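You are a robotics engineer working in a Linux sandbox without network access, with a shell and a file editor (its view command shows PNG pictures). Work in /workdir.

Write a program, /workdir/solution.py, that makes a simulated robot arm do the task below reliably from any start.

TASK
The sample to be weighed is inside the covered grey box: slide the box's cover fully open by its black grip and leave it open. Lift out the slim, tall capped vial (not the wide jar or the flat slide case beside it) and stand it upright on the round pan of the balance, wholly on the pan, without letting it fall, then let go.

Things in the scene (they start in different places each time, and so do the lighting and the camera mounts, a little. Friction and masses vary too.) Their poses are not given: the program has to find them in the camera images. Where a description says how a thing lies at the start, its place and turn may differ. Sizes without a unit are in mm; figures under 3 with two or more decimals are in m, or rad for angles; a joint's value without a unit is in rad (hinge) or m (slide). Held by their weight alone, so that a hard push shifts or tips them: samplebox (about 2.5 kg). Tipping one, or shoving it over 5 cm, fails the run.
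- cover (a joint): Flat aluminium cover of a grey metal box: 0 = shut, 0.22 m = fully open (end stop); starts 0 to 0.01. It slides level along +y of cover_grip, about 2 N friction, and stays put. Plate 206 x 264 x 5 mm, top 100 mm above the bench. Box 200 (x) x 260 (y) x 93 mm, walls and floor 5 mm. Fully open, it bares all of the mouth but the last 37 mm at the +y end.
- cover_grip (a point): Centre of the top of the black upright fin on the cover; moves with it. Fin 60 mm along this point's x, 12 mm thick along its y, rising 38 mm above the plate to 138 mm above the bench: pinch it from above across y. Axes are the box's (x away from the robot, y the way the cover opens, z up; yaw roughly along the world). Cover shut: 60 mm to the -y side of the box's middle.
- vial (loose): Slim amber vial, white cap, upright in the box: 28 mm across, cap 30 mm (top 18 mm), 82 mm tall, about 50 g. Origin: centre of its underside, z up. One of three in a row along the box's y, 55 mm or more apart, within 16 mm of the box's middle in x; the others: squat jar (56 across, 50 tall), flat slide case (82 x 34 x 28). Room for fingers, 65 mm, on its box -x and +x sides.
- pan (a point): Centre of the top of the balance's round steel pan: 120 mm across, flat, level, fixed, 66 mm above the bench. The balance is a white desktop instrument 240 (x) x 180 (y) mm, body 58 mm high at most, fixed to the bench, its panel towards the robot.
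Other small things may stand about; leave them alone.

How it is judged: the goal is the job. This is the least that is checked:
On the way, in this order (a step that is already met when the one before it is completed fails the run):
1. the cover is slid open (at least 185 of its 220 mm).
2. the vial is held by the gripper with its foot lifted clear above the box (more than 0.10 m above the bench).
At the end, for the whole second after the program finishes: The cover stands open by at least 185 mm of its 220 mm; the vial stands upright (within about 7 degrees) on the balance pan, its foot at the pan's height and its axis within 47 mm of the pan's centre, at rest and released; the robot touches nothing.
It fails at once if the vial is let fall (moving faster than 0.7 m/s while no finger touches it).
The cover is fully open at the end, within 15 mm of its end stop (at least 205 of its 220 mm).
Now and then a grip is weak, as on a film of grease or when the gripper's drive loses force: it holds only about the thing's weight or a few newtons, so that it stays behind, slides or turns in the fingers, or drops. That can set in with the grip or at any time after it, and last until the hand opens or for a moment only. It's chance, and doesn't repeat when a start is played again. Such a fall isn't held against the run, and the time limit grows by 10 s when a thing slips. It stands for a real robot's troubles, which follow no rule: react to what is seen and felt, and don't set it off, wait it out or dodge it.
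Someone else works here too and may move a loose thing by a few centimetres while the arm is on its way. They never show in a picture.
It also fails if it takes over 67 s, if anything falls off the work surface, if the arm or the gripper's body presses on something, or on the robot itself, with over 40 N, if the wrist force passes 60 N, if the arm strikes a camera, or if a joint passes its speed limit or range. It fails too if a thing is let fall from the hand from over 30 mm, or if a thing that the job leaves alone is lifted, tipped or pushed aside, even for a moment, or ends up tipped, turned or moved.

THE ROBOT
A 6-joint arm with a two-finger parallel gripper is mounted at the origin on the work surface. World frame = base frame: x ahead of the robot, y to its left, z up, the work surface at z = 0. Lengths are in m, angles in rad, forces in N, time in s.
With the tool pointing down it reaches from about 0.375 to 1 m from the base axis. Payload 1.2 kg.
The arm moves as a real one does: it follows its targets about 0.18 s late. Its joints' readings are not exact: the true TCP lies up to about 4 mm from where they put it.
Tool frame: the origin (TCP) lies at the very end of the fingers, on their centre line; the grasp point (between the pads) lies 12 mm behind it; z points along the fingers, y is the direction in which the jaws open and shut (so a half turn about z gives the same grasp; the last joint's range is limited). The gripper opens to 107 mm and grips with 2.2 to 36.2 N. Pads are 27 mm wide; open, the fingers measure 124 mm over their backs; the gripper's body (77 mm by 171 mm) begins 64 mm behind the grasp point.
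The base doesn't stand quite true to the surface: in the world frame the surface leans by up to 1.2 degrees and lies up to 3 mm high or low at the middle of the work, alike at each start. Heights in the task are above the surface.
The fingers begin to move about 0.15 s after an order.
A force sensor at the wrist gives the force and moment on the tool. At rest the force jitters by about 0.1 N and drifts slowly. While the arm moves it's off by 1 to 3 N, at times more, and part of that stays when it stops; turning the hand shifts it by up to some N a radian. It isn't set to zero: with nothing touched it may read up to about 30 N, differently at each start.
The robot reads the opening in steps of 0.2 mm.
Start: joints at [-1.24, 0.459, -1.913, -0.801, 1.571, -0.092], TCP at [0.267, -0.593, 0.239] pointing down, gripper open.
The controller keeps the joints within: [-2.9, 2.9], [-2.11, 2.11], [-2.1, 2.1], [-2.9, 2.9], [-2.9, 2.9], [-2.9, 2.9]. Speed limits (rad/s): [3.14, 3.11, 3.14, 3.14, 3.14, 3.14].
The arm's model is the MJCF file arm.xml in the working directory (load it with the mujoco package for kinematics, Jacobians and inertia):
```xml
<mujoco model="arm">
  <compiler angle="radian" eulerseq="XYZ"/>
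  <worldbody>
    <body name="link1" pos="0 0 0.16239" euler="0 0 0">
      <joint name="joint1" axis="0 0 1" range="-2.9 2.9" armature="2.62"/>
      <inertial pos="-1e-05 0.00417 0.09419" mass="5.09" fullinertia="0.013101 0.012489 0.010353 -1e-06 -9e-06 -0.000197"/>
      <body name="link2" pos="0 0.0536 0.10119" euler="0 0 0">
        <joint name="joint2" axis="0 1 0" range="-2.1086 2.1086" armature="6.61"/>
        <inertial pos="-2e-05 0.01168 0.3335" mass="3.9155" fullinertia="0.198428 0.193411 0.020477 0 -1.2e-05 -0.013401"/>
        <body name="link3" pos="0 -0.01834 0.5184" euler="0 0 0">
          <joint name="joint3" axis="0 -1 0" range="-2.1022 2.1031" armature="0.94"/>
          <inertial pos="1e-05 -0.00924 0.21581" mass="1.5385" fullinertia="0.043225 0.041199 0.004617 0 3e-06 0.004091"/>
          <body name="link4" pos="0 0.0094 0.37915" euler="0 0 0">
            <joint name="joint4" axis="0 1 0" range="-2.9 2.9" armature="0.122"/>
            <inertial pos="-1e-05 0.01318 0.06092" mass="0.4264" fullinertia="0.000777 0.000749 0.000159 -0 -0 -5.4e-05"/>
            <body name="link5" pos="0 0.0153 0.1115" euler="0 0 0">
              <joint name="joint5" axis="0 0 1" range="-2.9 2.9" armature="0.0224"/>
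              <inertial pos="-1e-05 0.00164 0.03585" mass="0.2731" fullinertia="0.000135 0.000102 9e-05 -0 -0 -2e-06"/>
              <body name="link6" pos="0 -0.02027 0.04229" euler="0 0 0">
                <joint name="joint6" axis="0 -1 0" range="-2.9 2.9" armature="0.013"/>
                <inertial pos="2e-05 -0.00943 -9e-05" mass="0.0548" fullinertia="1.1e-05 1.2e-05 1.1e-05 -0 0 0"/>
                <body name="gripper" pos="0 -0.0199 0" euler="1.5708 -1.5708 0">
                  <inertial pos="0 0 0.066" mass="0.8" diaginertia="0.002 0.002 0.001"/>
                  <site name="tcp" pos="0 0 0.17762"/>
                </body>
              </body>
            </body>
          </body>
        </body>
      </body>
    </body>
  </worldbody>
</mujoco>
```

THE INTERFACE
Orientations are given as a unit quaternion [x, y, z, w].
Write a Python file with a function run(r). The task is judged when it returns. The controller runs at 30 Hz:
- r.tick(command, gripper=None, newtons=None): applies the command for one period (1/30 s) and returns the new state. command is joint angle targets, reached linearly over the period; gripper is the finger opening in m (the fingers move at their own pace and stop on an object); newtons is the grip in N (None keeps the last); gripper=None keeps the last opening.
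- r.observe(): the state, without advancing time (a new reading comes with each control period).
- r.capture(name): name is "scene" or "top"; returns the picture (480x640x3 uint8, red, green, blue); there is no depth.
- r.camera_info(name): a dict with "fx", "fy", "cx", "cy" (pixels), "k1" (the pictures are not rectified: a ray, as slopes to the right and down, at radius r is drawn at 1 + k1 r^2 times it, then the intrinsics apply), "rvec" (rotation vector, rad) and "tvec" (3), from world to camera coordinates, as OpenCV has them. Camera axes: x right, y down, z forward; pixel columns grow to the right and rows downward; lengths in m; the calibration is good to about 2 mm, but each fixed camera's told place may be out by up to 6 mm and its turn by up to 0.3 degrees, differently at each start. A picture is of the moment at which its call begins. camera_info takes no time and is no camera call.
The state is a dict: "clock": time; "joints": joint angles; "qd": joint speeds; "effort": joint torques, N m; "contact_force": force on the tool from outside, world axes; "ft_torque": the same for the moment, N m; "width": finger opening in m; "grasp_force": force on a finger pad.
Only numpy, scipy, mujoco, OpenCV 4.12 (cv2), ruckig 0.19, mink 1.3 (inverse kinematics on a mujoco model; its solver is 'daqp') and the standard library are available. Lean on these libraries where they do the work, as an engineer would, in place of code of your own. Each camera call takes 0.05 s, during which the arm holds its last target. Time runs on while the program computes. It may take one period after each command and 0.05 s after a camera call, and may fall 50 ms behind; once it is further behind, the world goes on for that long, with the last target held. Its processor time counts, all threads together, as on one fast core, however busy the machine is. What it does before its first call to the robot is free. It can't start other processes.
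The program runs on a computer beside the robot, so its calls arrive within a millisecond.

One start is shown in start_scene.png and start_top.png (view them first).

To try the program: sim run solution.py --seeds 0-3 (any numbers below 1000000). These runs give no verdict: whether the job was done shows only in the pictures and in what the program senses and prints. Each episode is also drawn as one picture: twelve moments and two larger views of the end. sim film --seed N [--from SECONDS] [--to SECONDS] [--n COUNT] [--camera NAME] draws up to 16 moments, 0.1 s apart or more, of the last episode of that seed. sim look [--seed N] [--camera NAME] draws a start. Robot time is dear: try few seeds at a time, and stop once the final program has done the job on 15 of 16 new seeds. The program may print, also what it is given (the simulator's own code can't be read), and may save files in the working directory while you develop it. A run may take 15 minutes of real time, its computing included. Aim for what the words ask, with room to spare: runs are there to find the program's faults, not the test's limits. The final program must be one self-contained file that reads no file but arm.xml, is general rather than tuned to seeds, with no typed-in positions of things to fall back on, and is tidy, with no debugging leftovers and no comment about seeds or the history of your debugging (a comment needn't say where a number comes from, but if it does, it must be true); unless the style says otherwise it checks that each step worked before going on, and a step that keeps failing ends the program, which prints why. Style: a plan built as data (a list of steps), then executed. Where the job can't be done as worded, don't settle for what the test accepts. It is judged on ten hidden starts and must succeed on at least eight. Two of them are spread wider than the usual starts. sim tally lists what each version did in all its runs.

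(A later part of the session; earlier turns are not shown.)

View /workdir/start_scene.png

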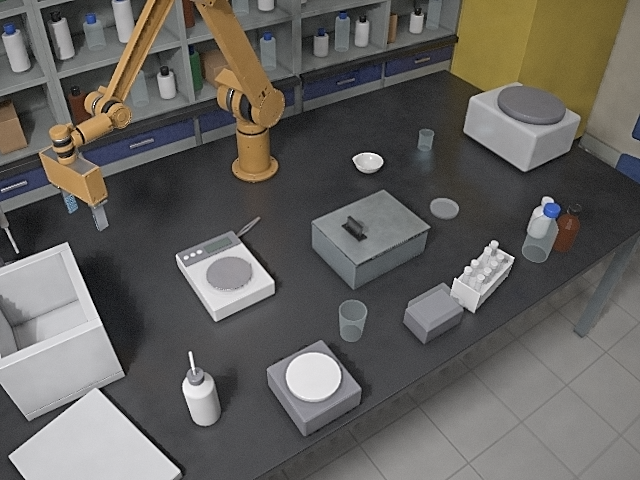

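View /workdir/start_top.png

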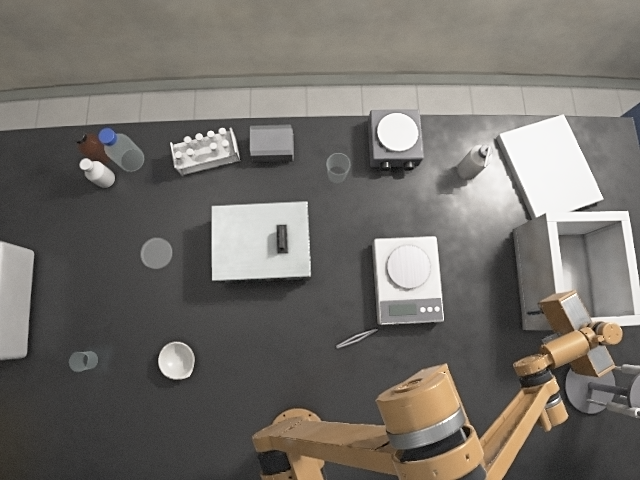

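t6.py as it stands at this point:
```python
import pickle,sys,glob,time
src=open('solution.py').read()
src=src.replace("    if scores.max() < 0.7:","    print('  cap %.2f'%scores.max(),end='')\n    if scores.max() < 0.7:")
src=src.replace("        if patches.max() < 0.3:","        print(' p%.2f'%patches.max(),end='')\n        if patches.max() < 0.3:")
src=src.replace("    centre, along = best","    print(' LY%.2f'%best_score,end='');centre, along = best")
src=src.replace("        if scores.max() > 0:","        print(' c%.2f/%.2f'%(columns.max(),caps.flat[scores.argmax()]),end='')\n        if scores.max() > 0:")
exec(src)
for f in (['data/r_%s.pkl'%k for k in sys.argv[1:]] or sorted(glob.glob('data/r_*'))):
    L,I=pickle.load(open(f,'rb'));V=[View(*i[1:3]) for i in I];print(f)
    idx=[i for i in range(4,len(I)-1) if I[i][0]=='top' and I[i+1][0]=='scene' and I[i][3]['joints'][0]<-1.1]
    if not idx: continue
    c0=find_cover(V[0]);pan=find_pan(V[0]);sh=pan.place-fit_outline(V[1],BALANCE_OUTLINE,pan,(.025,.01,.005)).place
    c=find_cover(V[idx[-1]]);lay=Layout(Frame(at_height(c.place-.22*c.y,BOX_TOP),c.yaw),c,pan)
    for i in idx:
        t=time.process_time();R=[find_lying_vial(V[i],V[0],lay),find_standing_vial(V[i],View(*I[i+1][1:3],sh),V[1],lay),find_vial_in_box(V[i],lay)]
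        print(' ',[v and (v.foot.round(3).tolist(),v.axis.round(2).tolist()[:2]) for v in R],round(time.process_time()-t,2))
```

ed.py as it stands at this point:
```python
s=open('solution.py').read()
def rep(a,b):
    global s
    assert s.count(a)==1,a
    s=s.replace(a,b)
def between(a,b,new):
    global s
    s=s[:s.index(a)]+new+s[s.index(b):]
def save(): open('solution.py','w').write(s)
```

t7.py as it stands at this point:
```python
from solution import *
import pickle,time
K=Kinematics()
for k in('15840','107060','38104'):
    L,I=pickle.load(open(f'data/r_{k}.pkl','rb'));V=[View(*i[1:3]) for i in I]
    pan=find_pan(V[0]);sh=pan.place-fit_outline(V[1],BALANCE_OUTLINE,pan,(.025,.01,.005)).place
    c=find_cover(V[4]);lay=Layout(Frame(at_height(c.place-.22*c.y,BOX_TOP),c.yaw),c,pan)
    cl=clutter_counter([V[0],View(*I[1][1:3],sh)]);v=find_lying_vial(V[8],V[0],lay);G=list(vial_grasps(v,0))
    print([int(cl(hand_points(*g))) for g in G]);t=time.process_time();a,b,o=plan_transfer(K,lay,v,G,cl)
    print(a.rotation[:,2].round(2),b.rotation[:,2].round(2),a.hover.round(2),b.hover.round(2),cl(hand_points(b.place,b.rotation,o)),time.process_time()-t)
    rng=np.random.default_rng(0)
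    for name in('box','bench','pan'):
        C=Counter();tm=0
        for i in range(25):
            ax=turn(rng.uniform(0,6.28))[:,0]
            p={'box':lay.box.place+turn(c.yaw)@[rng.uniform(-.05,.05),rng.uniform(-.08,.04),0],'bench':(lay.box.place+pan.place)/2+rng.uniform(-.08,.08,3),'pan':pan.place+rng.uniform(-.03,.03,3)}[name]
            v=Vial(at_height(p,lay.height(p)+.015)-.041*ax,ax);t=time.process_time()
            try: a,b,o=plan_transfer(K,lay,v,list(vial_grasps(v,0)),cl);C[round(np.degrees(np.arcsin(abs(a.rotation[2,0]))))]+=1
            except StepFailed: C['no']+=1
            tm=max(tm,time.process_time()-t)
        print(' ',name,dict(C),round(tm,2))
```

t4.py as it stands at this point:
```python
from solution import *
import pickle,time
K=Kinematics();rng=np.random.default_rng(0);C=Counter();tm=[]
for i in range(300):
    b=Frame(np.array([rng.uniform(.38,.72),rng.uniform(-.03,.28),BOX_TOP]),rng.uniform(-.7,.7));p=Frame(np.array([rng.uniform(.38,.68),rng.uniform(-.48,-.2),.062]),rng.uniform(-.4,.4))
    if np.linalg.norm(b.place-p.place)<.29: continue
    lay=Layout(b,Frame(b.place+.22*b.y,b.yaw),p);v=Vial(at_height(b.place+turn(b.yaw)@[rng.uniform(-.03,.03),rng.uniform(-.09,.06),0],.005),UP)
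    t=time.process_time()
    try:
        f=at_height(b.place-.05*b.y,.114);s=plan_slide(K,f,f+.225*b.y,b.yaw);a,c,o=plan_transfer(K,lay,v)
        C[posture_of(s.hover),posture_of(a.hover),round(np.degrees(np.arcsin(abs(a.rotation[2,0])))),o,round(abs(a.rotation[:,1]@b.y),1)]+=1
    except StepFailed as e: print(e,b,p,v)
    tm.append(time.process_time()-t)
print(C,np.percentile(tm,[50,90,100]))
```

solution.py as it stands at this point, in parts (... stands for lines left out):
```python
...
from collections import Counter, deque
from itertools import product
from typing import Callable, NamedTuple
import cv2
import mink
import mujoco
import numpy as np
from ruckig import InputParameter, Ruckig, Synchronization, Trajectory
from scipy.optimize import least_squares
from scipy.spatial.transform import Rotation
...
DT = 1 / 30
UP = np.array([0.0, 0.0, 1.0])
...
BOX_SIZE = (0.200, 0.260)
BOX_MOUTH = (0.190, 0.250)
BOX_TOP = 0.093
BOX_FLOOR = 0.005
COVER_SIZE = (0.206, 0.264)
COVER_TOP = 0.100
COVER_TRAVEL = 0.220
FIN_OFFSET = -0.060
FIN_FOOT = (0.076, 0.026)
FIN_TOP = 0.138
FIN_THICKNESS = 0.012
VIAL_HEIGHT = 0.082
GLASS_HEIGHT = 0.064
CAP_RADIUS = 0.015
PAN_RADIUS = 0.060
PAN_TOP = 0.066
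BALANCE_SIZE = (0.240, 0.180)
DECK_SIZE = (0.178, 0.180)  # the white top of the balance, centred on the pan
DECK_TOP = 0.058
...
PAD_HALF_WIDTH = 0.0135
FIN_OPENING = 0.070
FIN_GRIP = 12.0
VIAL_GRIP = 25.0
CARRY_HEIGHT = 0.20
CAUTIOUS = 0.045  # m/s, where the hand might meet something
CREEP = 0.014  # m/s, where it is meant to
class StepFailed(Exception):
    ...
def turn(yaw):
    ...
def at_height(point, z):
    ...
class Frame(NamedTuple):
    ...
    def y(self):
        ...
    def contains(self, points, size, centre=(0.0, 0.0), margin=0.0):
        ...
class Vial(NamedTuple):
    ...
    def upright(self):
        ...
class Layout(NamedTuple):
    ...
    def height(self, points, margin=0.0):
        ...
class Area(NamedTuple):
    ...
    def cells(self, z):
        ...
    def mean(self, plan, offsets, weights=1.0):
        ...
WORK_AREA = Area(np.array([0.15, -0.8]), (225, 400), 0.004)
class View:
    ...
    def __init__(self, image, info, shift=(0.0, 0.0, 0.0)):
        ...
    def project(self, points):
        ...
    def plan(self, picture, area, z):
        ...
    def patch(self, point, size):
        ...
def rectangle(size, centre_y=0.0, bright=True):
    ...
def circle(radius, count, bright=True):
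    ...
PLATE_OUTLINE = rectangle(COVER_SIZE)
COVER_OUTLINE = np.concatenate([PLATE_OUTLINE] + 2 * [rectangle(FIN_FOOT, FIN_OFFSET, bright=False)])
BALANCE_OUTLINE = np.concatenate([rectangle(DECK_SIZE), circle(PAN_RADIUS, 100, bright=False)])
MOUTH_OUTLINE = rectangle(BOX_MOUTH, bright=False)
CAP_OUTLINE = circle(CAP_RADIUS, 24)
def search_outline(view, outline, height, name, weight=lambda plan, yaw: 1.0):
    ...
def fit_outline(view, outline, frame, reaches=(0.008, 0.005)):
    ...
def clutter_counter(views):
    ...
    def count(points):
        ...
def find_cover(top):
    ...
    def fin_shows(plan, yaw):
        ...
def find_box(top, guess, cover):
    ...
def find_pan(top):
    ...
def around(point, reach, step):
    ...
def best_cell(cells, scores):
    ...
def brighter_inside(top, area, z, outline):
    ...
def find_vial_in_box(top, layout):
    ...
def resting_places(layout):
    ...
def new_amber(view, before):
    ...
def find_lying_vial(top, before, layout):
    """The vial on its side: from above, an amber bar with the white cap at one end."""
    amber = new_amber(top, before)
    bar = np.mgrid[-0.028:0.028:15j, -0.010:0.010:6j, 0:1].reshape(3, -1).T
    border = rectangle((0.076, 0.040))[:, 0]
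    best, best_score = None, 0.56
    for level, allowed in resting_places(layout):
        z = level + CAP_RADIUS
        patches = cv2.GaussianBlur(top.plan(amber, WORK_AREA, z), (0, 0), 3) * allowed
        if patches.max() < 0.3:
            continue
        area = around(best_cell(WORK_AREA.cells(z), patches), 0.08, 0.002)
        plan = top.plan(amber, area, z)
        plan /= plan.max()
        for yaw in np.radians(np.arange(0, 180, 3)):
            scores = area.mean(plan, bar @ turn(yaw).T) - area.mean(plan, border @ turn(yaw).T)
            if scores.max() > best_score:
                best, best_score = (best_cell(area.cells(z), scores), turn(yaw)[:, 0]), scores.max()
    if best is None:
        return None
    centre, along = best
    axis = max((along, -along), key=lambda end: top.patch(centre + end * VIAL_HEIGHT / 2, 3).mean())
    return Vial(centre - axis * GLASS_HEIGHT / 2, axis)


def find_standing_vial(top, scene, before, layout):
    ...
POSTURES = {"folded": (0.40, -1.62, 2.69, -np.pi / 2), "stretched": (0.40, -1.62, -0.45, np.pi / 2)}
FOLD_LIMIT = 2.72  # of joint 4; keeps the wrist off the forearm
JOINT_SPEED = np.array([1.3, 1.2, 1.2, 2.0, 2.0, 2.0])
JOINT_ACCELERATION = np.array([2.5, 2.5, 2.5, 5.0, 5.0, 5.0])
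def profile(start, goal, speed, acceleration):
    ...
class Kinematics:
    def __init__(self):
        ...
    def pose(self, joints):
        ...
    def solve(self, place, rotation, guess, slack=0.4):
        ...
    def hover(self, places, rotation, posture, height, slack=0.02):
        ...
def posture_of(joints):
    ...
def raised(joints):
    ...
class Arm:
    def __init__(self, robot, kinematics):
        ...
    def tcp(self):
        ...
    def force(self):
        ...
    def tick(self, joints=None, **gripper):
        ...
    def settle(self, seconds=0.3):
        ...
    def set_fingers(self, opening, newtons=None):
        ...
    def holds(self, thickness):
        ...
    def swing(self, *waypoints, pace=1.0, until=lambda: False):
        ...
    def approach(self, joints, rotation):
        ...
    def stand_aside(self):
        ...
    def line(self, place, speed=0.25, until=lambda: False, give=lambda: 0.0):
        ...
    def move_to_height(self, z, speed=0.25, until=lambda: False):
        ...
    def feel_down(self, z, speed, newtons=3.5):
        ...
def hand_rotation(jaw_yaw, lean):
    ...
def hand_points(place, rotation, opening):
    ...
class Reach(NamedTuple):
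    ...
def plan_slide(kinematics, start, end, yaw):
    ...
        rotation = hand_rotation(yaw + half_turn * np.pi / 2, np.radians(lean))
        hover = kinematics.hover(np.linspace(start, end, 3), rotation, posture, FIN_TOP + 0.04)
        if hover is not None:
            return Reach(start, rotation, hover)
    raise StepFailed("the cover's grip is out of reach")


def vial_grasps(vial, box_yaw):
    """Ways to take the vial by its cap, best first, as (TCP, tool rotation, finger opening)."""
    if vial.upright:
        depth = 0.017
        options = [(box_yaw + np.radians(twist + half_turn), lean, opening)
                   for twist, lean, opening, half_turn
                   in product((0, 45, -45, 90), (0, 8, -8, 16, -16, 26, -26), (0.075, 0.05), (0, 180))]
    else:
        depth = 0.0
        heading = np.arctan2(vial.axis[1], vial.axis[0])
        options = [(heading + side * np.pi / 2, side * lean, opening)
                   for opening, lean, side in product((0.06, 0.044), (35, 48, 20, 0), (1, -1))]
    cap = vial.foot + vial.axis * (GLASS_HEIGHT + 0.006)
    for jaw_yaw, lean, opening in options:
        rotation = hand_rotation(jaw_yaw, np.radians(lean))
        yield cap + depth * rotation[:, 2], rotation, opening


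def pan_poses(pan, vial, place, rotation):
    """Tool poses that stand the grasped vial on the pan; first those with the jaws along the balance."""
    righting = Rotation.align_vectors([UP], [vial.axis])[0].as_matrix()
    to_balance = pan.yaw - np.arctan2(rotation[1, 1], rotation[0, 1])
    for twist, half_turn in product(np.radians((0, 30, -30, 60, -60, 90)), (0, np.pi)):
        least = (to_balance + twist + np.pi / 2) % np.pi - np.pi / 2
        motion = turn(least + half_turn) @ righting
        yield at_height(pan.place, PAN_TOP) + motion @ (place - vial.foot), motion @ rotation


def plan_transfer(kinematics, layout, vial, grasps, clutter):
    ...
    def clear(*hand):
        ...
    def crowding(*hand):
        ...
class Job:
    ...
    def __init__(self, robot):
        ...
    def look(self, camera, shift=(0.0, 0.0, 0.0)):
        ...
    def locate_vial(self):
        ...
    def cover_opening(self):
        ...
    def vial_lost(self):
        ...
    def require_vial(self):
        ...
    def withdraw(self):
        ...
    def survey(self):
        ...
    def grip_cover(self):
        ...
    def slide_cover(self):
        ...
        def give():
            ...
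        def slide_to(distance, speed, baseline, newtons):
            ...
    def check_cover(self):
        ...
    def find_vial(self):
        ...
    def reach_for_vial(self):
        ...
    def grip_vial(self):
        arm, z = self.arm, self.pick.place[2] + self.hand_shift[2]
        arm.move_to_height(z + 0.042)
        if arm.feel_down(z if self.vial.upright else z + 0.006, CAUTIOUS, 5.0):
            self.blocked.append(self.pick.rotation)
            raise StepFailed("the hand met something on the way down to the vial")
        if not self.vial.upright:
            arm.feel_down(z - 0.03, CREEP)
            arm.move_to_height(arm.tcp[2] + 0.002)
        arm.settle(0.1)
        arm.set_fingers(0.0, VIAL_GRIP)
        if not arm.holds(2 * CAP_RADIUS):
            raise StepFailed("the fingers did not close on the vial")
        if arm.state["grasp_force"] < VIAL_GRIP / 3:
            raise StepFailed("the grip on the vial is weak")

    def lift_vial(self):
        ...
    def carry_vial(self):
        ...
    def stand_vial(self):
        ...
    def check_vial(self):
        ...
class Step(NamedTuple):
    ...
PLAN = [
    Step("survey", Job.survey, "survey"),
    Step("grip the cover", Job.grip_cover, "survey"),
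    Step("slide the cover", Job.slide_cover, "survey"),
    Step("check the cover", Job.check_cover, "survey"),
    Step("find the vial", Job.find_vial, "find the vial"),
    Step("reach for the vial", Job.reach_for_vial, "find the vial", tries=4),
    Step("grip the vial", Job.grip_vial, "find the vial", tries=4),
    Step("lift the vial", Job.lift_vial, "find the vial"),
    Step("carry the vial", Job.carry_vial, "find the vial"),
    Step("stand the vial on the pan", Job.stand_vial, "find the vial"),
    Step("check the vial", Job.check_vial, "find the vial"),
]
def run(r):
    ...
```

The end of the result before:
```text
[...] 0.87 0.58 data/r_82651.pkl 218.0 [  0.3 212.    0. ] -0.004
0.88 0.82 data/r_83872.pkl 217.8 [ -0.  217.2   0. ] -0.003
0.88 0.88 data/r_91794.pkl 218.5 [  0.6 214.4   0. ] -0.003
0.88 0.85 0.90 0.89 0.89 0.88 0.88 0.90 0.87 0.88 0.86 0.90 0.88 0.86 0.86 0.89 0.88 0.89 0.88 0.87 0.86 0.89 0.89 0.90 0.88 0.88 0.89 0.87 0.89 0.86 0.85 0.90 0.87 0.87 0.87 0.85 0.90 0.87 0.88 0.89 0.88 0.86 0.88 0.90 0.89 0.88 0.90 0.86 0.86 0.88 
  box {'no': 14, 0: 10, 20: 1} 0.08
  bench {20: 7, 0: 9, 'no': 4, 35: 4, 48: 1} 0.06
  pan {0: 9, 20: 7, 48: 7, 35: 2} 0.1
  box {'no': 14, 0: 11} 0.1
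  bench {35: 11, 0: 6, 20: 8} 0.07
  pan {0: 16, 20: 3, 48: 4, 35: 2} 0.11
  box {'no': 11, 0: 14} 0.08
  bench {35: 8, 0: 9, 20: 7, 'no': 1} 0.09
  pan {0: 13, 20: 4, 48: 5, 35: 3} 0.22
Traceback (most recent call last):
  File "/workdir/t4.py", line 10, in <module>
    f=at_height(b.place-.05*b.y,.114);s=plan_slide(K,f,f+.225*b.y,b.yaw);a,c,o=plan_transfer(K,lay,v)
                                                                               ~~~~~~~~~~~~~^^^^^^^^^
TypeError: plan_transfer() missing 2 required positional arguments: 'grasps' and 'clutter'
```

```bash
cd /workdir; sed -i 's/plan_transfer(K,lay,v)/plan_transfer(K,lay,v,list(vial_grasps(v,b.yaw)),None)/' t4.py; python t4.py | cut -c1-1100; cat solution.py rec.py > dev.py; sim run dev.py --seeds 14,16,19,23,28,34 | grep -v drawn; (cat solution.py rec.py; echo "DROP=('carry the vial',28)") > drop.py; sim run drop.py --seeds 5;  (cat solution.py rec.py; echo "DROP=('lift the vial',17)") > drop.py; sim run drop.py --seeds 6,8
```

```text
Counter({('folded', 'folded', 0, 0.075, np.float64(0.0)): 135, ('folded', 'folded', 8, 0.075, np.float64(0.0)): 48, ('folded', 'stretched', 0, 0.075, np.float64(0.0)): 41, ('folded', 'folded', 16, 0.075, np.float64(0.0)): 30, ('folded', 'folded', 26, 0.075, np.float64(0.0)): 8, ('stretched', 'stretched', 0, 0.075, np.float64(0.0)): 6, ('folded', 'stretched', 8, 0.075, np.float64(0.0)): 6, ('stretched', 'folded', 0, 0.075, np.float64(0.0)): 4, ('folded', 'stretched', 16, 0.075, np.float64(0.0)): 3, ('stretched', 'folded', 8, 0.075, np.float64(0.0)): 2, ('stretched', 'folded', 16, 0.075, np.float64(0.0)): 1}) [0.02461917 0.16731219 0.32849553]
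seed 14: ran (35.74 s, 2.51 s of it while the program computed)
  peaks (forces smoothed over 0.04 s; joint_speed as a share of its limit): {'wrist_N': 8.1, 'joint_speed': 0.64}
  printed:
    The cover is open by 218 mm.
     shift [-0.1 -0.3 -0.5] scene [-5.  5.  0.] boxmoved [-0.4 -1.   0. ] -0.003
     vial [0.644 0.092 0.005] [0. 0. 1.] inbox [ 0.002 -0.013] pan [ 0.51 -0.4   0.06] lean [0. 0.] folded 0.075
    The vial stands on the pan, 2 mm from its centre.
     log 82651 survey@0.0 grip_cover@0.0 [True 24.1] slide_cover@9.3 check_cover@17.9 find_vial@17.9 reach_for_vial@17.9 ncc1.00 grip_vial@22.2 lift_vial@25.1 carry_vial@26.3 stand_vial@28.0 [True 67.1] check_vial@34.2
seed 16: ran (35.24 s, 1.88 s of it while the program computed)
  peaks (forces smoothed over 0.04 s; joint_speed as a share of its limit): {'wrist_N': 10.12, 'joint_speed': 0.64}
  printed:
    The cover is open by 218 mm.
     shift [-1.   7.7  2.3] scene [-19.  -3.   0.] boxmoved [-0.3  0.3  0. ] -0.002
     vial [0.512 0.073 0.005] [0. 0. 1.] inbox [0.003 0.057] pan [ 0.57 -0.32  0.06] lean [0. 0.] folded 0.075
    The vial stands on the pan, 7 mm from its centre.
     log 108631 survey@0.0 grip_cover@0.0 [True 22.3] slide_cover@8.9 check_cover@17.7 find_vial@17.7 reach_for_vial@17.7 ncc0.97 grip_vial@21.7 lift_vial@24.6 carry_vial@25.8 stand_vial@27.2 [True 66.5] check_vial@33.8
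seed 19: ran (34.75 s, 2.05 s of it while the program computed)
  peaks (forces smoothed over 0.04 s; joint_speed as a share of its limit): {'wrist_N': 13.46, 'joint_speed': 0.64}
  printed:
    The cover is open by 219 mm.
     shift [-0.3 -2.6  3.4] scene [ 5. 10.  0.] boxmoved [-0.6  3.5  0. ] -0.001
     vial [0.45  0.129 0.005] [0. 0. 1.] inbox [0.002 0.055] pan [ 0.49 -0.27  0.06] lean [0. 0.] folded 0.075
    The vial stands on the pan, 1 mm from its centre.
     log 58908 survey@0.0 grip_cover@0.0 [True 23.4] slide_cover@9.0 check_cover@17.4 find_vial@17.4 reach_for_vial@17.4 ncc0.99 grip_vial@21.2 lift_vial@24.1 carry_vial@25.3 stand_vial@26.9 [True 67.8] check_vial@33.3
seed 23: ran (36.33 s, 2.36 s of it while the program computed)
  peaks (forces smoothed over 0.04 s; joint_speed as a share of its limit): {'wrist_N': 7.87, 'joint_speed': 0.64}
  printed:
    The cover is open by 219 mm.
     shift [-1.3  9.4 -0.4] scene [-9. -2.  0.] boxmoved [-0.2 -0.2  0. ] -0.003
     vial [0.662 0.033 0.005] [0. 0. 1.] inbox [ 0.01  -0.089] pan [ 0.58 -0.34  0.06] lean [0. 0.] stretched 0.075
    The vial stands on the pan, 5 mm from its centre.
     log 79417 survey@0.0 grip_cover@0.0 [True 21.9] slide_cover@9.5 check_cover@18.8 find_vial@18.8 reach_for_vial@18.8 ncc1.00 grip_vial@23.2 lift_vial@26.1 carry_vial@27.3 stand_vial@28.7 [True 65.9] check_vial@34.9
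seed 28: ran (37.19 s, 2.46 s of it while the program computed)
  peaks (forces smoothed over 0.04 s; joint_speed as a share of its limit): {'wrist_N': 7.83, 'joint_speed': 0.64}
  printed:
    The cover is open by 219 mm.
     shift [-0.  -1.7 -0.9] scene [-10.   6.   0.] boxmoved [-0.4  5.   0. ] -0.001
     vial [0.604 0.344 0.005] [0. 0. 1.] inbox [-0.006  0.058] pan [ 0.55 -0.21  0.06] lean [8. 8.] folded 0.075
    The vial stands on the pan, 2 mm from its centre.
     log 95695 survey@0.0 grip_cover@0.0 [True 23.7] slide_cover@9.6 check_cover@18.9 find_vial@18.9 reach_for_vial@18.9 ncc1.00 grip_vial@23.4 lift_vial@26.3 carry_vial@27.5 stand_vial@29.3 [True 65.5] check_vial@35.7
seed 34: ran (36.37 s, 2.27 s of it while the program computed)
  peaks (forces smoothed over 0.04 s; joint_speed as a share of its limit): {'wrist_N': 11.4, 'joint_speed': 0.64}
  printed:
    The cover is open by 219 mm.
     shift [-2.2  6.4  3. ] scene [-7.  5.  0.] boxmoved [-0.8  0.2  0. ] -0.004
     vial [0.425 0.161 0.005] [0. 0. 1.] inbox [ 0.009 -0.081] pan [ 0.62 -0.3   0.06] lean [8. 8.] folded 0.075
    The vial stands on the pan, 6 mm from its centre.
     log 48724 survey@0.0 grip_cover@0.0 [True 23.0] slide_cover@9.1 check_cover@18.3 find_vial@18.3 reach_for_vial@18.3 ncc1.00 grip_vial@22.3 lift_vial@25.2 carry_vial@26.4 stand_vial@28.1 [True 65.6] check_vial@34.9
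6 run
seed 5: ran (52.51 s, 2.58 s of it while the program computed)
  peaks (forces smoothed over 0.04 s; joint_speed as a share of its limit): {'wrist_N': 10.91, 'joint_speed': 0.64}
  printed:
    The cover is open by 218 mm.
     shift [0.8 3.9 2.8] scene [-6.  8.  0.] boxmoved [-0.3  5.7  0. ] -0.002
     vial [0.468 0.32  0.005] [0. 0. 1.] inbox [0.007 0.057] pan [ 0.57 -0.31  0.06] lean [0. 0.] folded 0.075
    Step 'carry the vial' failed at 28.6 s: the vial slipped out of the fingers.
     vial [ 0.64  -0.038  0.015] [ 0.5  -0.87 -0.  ] inbox [ 0.244 -0.263] pan [ 0.57 -0.31  0.06] lean [ 0. 90.] folded 0.06
    The vial stands on the pan, 14 mm from its centre.
     log 15840 survey@0.0 grip_cover@0.0 [True 22.8] slide_cover@9.2 check_cover@18.6 find_vial@18.6 reach_for_vial@18.6 ncc0.99 grip_vial@23.1 lift_vial@26.0 carry_vial@27.2 find_vial@31.6 reach_for_vial@31.6 grip_vial@35.1 [True 13.4] lift_vial@40.1 carry_vial@41.5 stand_vial@43.8 [True 81.1] check_vial@51.1
seed 5 drawn, picture: /workdir/pics/film_31_5.png
1 run
seed 6: ran (33.03 s, 2.33 s of it while the program computed)
  peaks (forces smoothed over 0.04 s; joint_speed as a share of its limit): {'wrist_N': 10.55, 'joint_speed': 0.64}
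  printed:
    The cover is open by 219 mm.
     shift [-0.2  5.4  2.2] scene [-10.   5.   0.] boxmoved [-1.1 -4.3  0. ] -0.005
     vial [0.485 0.236 0.005] [0. 0. 1.] inbox [0.009 0.057] pan [ 0.45 -0.26  0.06] lean [0. 0.] folded 0.075
    Step 'lift the vial' failed at 26.1 s: the vial slipped out of the fingers.
    Step 'find the vial' failed at 29.4 s: there is no clear way to take the vial from where it is to the pan.
    Step 'find the vial' failed at 30.2 s: there is no clear way to take the vial from where it is to the pan.
    Step 'find the vial' failed at 31.0 s: there is no clear way to take the vial from where it is to the pan.
    Giving up: 'find the vial' has failed 3 times.
     log 83562 survey@0.0 grip_cover@0.0 [True 22.2] slide_cover@9.2 check_cover@17.9 find_vial@17.9 reach_for_vial@17.9 ncc1.00 grip_vial@22.0 lift_vial@24.8 find_vial@29.4 find_vial@30.2 find_vial@31.0
seed 8: ran (33.0 s, 2.27 s of it while the program computed)
  peaks (forces smoothed over 0.04 s; joint_speed as a share of its limit): {'wrist_N': 10.47, 'joint_speed': 0.64}
  printed:
    The cover is open by 221 mm.
     shift [-0.1  5.5  2. ] scene [-19.   9.   0.] boxmoved [-0.1 -3.9  0. ] -0.001
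     vial [0.511 0.18  0.005] [0. 0. 1.] inbox [-0.005  0.058] pan [ 0.55 -0.24  0.06] lean [0. 0.] folded 0.075
    Step 'lift the vial' failed at 26.1 s: the vial slipped out of the fingers.
    Step 'find the vial' failed at 29.3 s: there is no clear way to take the vial from where it is to the pan.
    Step 'find the vial' failed at 30.1 s: there is no clear way to take the vial from where it is to the pan.
    Step 'find the vial' failed at 30.9 s: there is no clear way to take the vial from where it is to the pan.
    Giving up: 'find the vial' has failed 3 times.
     log 27831 survey@0.0 grip_cover@0.0 [True 22.0] slide_cover@9.0 check_cover@17.8 find_vial@17.8 reach_for_vial@17.8 ncc0.99 grip_vial@21.9 lift_vial@24.8 find_vial@29.3 find_vial@30.1 find_vial@30.9
seed 6 drawn, picture: /workdir/pics/film_33_6.png
seed 8 drawn, picture: /workdir/pics/film_33_8.png
2 run
```

```bash
cd /workdir; python t6.py 83562 27831; cat > t10.py <<'E'
from solution import *
import pickle,glob,sys
rows=[]
for k in sys.argv[1:]:
    L,I=pickle.load(open(f'data/r_{k}.pkl','rb'));p=find_cover(View(*I[0][1:3])).place
    rows.append(np.hstack([cv2.resize(cv2.getRectSubPix(im,(141,141),View(im,c).project(p).round().tolist()),None,fx=4,fy=4,interpolation=cv2.INTER_CUBIC) for n,im,c,st in I[-2:]]))
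if rows: cv2.imwrite('m.png',np.vstack(rows)[...,::-1])
for f in sorted(glob.glob('data/r_*')):
    L,I=pickle.load(open(f,'rb'));cmd=1;t0=0;ev=[]
    for c,k,s in L:
        if k.get('gripper') is not None: cmd=k['gripper'];t0=s['clock']
        if cmd==0 and s['clock']-t0>.6 and s['width']>.008 and s['grasp_force']<(10 if s['width']<.02 else 20): ev.append((round(s['clock'],1),round(s['grasp_force'],1),round(s['width']*1e3,1)))
    if ev: print(f,len(ev),ev[:4],ev[-1])
E
python t10.py 83562 27831
```

View /workdir/m.png

```text
data/r_83562.pkl
 p0.01 p0.01 p0.20 p0.03 p0.03 c0.01/0.01 c0.02/-0.01 c0.14/-0.05  cap 1.00  [None, None, ([0.485, 0.236, 0.005], [0.0, 0.0])] 0.18
 p0.01 p0.02 p0.67 p0.03 p0.04 LY0.78 c0.01/0.03 c0.02/0.01 c0.14/-0.14  cap 0.61  [([0.554, 0.24, 0.02], [-1.0, -0.0]), None, None] 0.26
 p0.01 p0.02 p0.67 p0.03 p0.04 LY0.78 c0.02/0.02 c0.02/-0.01 c0.13/-0.02  cap 0.61  [([0.554, 0.24, 0.02], [-1.0, -0.0]), None, None] 0.27
 p0.01 p0.02 p0.67 p0.03 p0.04 LY0.78 c0.02/0.01 c0.03/-0.01 c0.13/-0.04  cap 0.60  [([0.554, 0.24, 0.02], [-1.0, -0.0]), None, None] 0.25
data/r_27831.pkl
 p0.00 p0.02 p0.21 p0.01 p0.03 c0.00/0.03 c0.00/0.04 c0.07/0.00  cap 1.00  [None, None, ([0.51, 0.18, 0.005], [0.0, 0.0])] 0.14
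 p0.00 p0.03 p0.70 p0.00 p0.04 LY0.82 c0.00/-0.00 c0.01/0.03 c0.06/-0.11  cap 0.60  [([0.52, 0.182, 0.02], [-1.0, -0.0]), None, None] 0.22
 p0.00 p0.03 p0.69 p0.01 p0.04 LY0.81 c0.00/0.03 c0.00/0.04 c0.06/-0.01  cap 0.49  [([0.52, 0.182, 0.02], [-1.0, -0.0]), None, None] 0.23
 p0.00 p0.03 p0.69 p0.01 p0.03 LY0.81 c0.00/0.02 c0.00/0.03 c0.06/0.01  cap 0.50  [([0.52, 0.182, 0.02], [-1.0, -0.0]), None, None] 0.21
data/r_38104.pkl 61 [(24.3, 18.5, 29.4), (24.4, 18.0, 29.4), (24.4, 17.9, 29.4), (24.4, 17.8, 29.4)] (26.3, 17.8, 29.4)
data/r_59946.pkl 5 [(27.5, 18.7, 29.3), (27.5, 6.8, 29.7), (27.6, 4.9, 29.7), (27.6, 4.6, 29.7)] (27.6, 4.5, 29.7)
```

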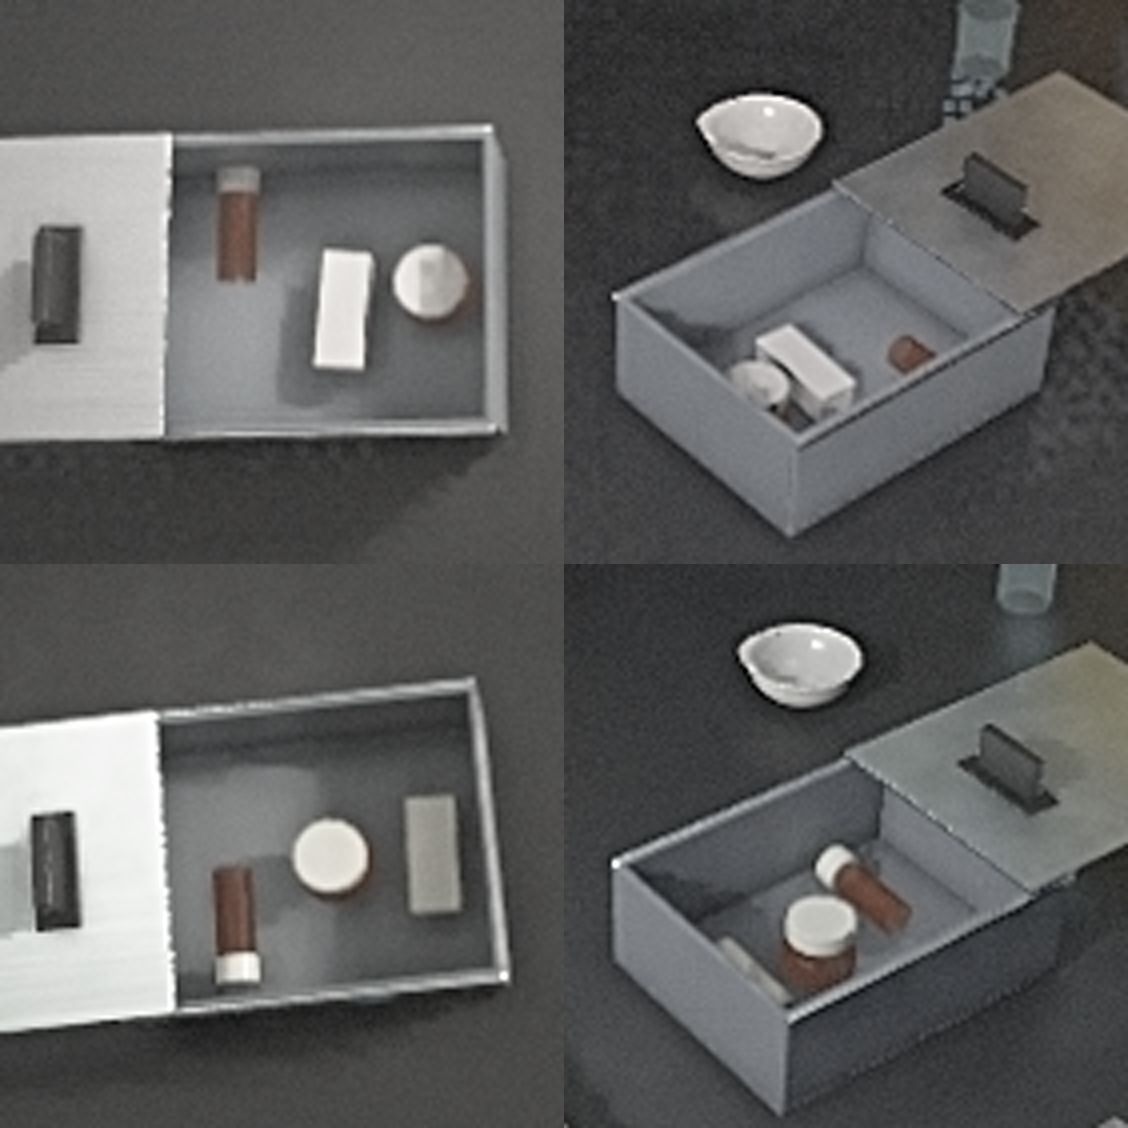

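```bash
cd /workdir; python - <<'E'
from ed import *
rep('''    axis = max((along, -along), key=lambda end: top.patch(centre + end * VIAL_HEIGHT / 2, 3).mean())
''','''
    def cap_shows(end):
        # Mostly by contrast with what lies beside it, since either end may be in shadow.
        left, middle, right = (np.log(top.patch(centre + end * VIAL_HEIGHT / 2 + side * np.cross(UP, end), 3).mean())
                               for side in (-0.022, 0.0, 0.022))
        return 2.5 * middle - left - right

    axis = max((along, -along), key=cap_shows)
''')
between('    if vial.upright:\n        depth','def pan_poses','''    if vial.upright:
        options = [(box_yaw + np.radians(twist + half_turn), lean, opening, 0.017)
                   for twist, lean, opening, half_turn
                   in product((0, 45, -45, 90), (0, 8, -8, 16, -16, 26, -26), (0.075, 0.05), (0, 180))]
    else:
        # From straight above the very fingertips will do; they then go as deep as they can by feel.
        heading = np.arctan2(vial.axis[1], vial.axis[0])
        options = [(heading + side * np.pi / 2, side * lean, opening, 0.0 if lean else -0.006)
                   for opening, lean, side in product((0.06, 0.042), (35, 48, 20, 0), (1, -1))]
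    cap = vial.foot + vial.axis * (GLASS_HEIGHT + 0.006)
    for jaw_yaw, lean, opening, depth in options:
        rotation = hand_rotation(jaw_yaw, np.radians(lean))
        yield cap + depth * rotation[:, 2], rotation, opening


''')
rep("arm.move_to_height(arm.tcp[2] + 0.002)","arm.move_to_height(arm.tcp[2] + 0.001)")
save()
E
python t6.py 83562 27831 15840 107060 38104 | grep LY | cut -c80-; cat > t11.py <<'E'
from solution import *
import pickle
K=Kinematics()
for k in('83562','27831'):
    L,I=pickle.load(open(f'data/r_{k}.pkl','rb'));V=[View(*i[1:3]) for i in I]
    c=find_cover(V[4]);lay=Layout(Frame(at_height(c.place-.22*c.y,BOX_TOP),c.yaw),c,find_pan(V[0]));v=find_lying_vial(V[-2],V[0],lay)
    print((v.foot+.07*v.axis-lay.box.place)@turn(c.yaw))
    try: print(plan_transfer(K,lay,v,list(vial_grasps(v,0)),clutter_counter(V[-2:]))[2])
    except StepFailed as e: print(e)
E
python t11.py
```

```text
61  [([0.49, 0.24, 0.02], [1.0, 0.0]), None, None] 0.27
.61  [([0.49, 0.24, 0.02], [1.0, 0.0]), None, None] 0.26
.60  [([0.49, 0.24, 0.02], [1.0, 0.0]), None, None] 0.21
.60  [([0.52, 0.182, 0.02], [-1.0, -0.0]), None, None] 0.21
49  [([0.52, 0.182, 0.02], [-1.0, -0.0]), None, None] 0.21
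0  [([0.52, 0.182, 0.02], [-1.0, -0.0]), None, None] 0.21
.51  [([0.64, -0.038, 0.015], [0.5, -0.87]), None, None] 0.25
0.50  [([0.654, 0.061, 0.015], [0.74, -0.67]), None, None] 0.23
0.46  [([0.628, 0.034, 0.015], [0.87, -0.5]), None, None] 0.3
[ 0.08367772  0.05897077 -0.073     ]
there is no clear way to take the vial from where it is to the pan
[-0.06573615  0.05968384 -0.073     ]
there is no clear way to take the vial from where it is to the pan
```

```bash
cd /workdir; python - <<'E'
from ed import *
between('def vial_grasps','def pan_poses','''def vial_grasps(vial, box_yaw):
    """Ways to take the vial, best first, as (TCP, tool rotation, finger opening)."""
    cap, waist = GLASS_HEIGHT + 0.006, GLASS_HEIGHT - 0.018

    def grasp(height, depth, jaw_yaw, lean, opening):
        rotation = hand_rotation(jaw_yaw, np.radians(lean))
        return vial.foot + height * vial.axis + depth * rotation[:, 2], rotation, opening

    if vial.upright:
        options = product((0, 45, -45, 90), (0, 8, -8, 16, -16, 26, -26), (0.075, 0.05), (0, 180))
        return [grasp(cap, 0.017, box_yaw + np.radians(twist + half_turn), lean, opening)
                for twist, lean, opening, half_turn in options]
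    # From straight above the very fingertips will do; they then go as deep as they can by feel.
    heading = np.arctan2(vial.axis[1], vial.axis[0])
    options = product((cap, waist), (0.06, 0.042), (35, 48, 20, 0), (1, -1))
    return [grasp(height, 0.0 if lean else -0.006, heading + side * np.pi / 2, side * lean, opening)
            for height, opening, lean, side in options]


''')
save()
E
python t11.py; python t7.py | grep '^ '; cat > t12.py <<'E'
from solution import *
import pickle,glob
for f in sorted(glob.glob('data/r_*')):
    L,I=pickle.load(open(f,'rb'));V=[View(*i[1:3]) for i in I if i[0]=='top'];pan=find_pan(V[0])
    sh=pan.place-fit_outline(View(*I[1][1:3]),BALANCE_OUTLINE,pan,(.025,.01,.005)).place
    c=find_cover(V[2]);lay=Layout(Frame(at_height(c.place-.22*c.y,BOX_TOP),c.yaw),c,pan);v=find_vial_in_box(V[2],lay)
    S=[View(*i[1:3],sh) for i in I if i[0]=='scene' and i[3]['clock']>10];cap=v.foot+.074*UP
    print('%.2f'%cv2.matchTemplate(S[-1].patch(cap,17),S[0].patch(cap,15),cv2.TM_CCOEFF_NORMED).max(),end=' ')
E
python t12.py; echo; (cat solution.py rec.py; echo "DROP=('lift the vial',17)") > drop.py; sim run drop.py --seeds 10,13
```

```text
[ 0.08367772  0.05897077 -0.073     ]
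there is no clear way to take the vial from where it is to the pan
[-0.06573615  0.05968384 -0.073     ]
there is no clear way to take the vial from where it is to the pan
  box {'no': 8, 0: 16, 20: 1} 0.27
  bench {20: 6, 0: 13, 'no': 1, 48: 2, 35: 3} 0.13
  pan {0: 13, 35: 5, 20: 5, 48: 2} 0.09
  box {'no': 5, 0: 20} 0.17
  bench {35: 11, 0: 6, 20: 8} 0.09
  pan {0: 18, 35: 2, 20: 5} 0.1
  box {'no': 7, 0: 17, 20: 1} 0.19
  bench {35: 8, 0: 10, 20: 7} 0.12
  pan {0: 11, 20: 5, 35: 5, 48: 4} 0.09
0.24 -0.62 -0.22 0.36 0.27 0.25 0.94 0.35 0.29 -0.08 0.26 1.00 0.12 0.55 0.02 -0.12 -0.05 -0.04 0.19 
seed 10: stopped at 41.14 s: the arm or the gripper's body pressed on something with over 40 N (41.14 s, 2.26 s of it while the program computed)
  peaks (forces smoothed over 0.04 s; joint_speed as a share of its limit): {'wrist_N': 50.17, 'joint_speed': 0.64}
  printed:
    The cover is open by 219 mm.
     shift [0.7 5.6 1.4] scene [-10.  -1.   0.] boxmoved [-0.2  0.9  0. ] -0.004
     vial [0.607 0.055 0.005] [0. 0. 1.] inbox [ 0.013 -0.013] pan [ 0.4  -0.31  0.06] lean [0. 0.] folded 0.075
    Step 'lift the vial' failed at 26.6 s: the vial slipped out of the fingers.
     vial [0.59  0.059 0.02 ] [-0.99  0.1   0.  ] inbox [-0.004 -0.012] pan [ 0.4  -0.31  0.06] lean [ 0. 90.] folded 0.06
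seed 13: ran (46.69 s, 2.34 s of it while the program computed)
  peaks (forces smoothed over 0.04 s; joint_speed as a share of its limit): {'wrist_N': 9.98, 'joint_speed': 0.64}
  printed:
    The cover is open by 220 mm.
     shift [-0.2 -1.3  2. ] scene [-2.  7.  0.] boxmoved [-0.2  4.5  0. ] -0.002
     vial [0.542 0.028 0.005] [0. 0. 1.] inbox [ 0.013 -0.084] pan [ 0.61 -0.37  0.06] lean [8. 8.] folded 0.075
    Step 'lift the vial' failed at 25.6 s: the vial slipped out of the fingers.
     vial [0.547 0.026 0.005] [0. 0. 1.] inbox [ 0.018 -0.085] pan [ 0.61 -0.37  0.06] lean [8. 8.] folded 0.075
    The vial stands on the pan, 1 mm from its centre.
     log 55817 survey@0.0 grip_cover@0.0 [True 22.0] slide_cover@9.3 check_cover@18.2 find_vial@18.2 reach_for_vial@18.2 ncc0.99 grip_vial@22.1 lift_vial@24.9 find_vial@29.5 reach_for_vial@29.5 ncc0.99 grip_vial@32.7 lift_vial@35.6 carry_vial@36.8 stand_vial@38.5 [True 66.3] check_vial@45.2
seed 10 drawn, picture: /workdir/pics/film_35_10.png
seed 13 drawn, picture: /workdir/pics/film_35_13.png
2 run
```

```bash
cd /workdir; f=$(sim film --seed 10 --from 38.1 --to 41.1 --n 4 | grep -o '/work.*png'); cp $f a.png; f=$(sim film --seed 10 --from 40.5 --to 41.1 --n 4 --camera top | grep -o '/work.*png'); cp $f b.png
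```

View /workdir/a.png

View /workdir/b.png

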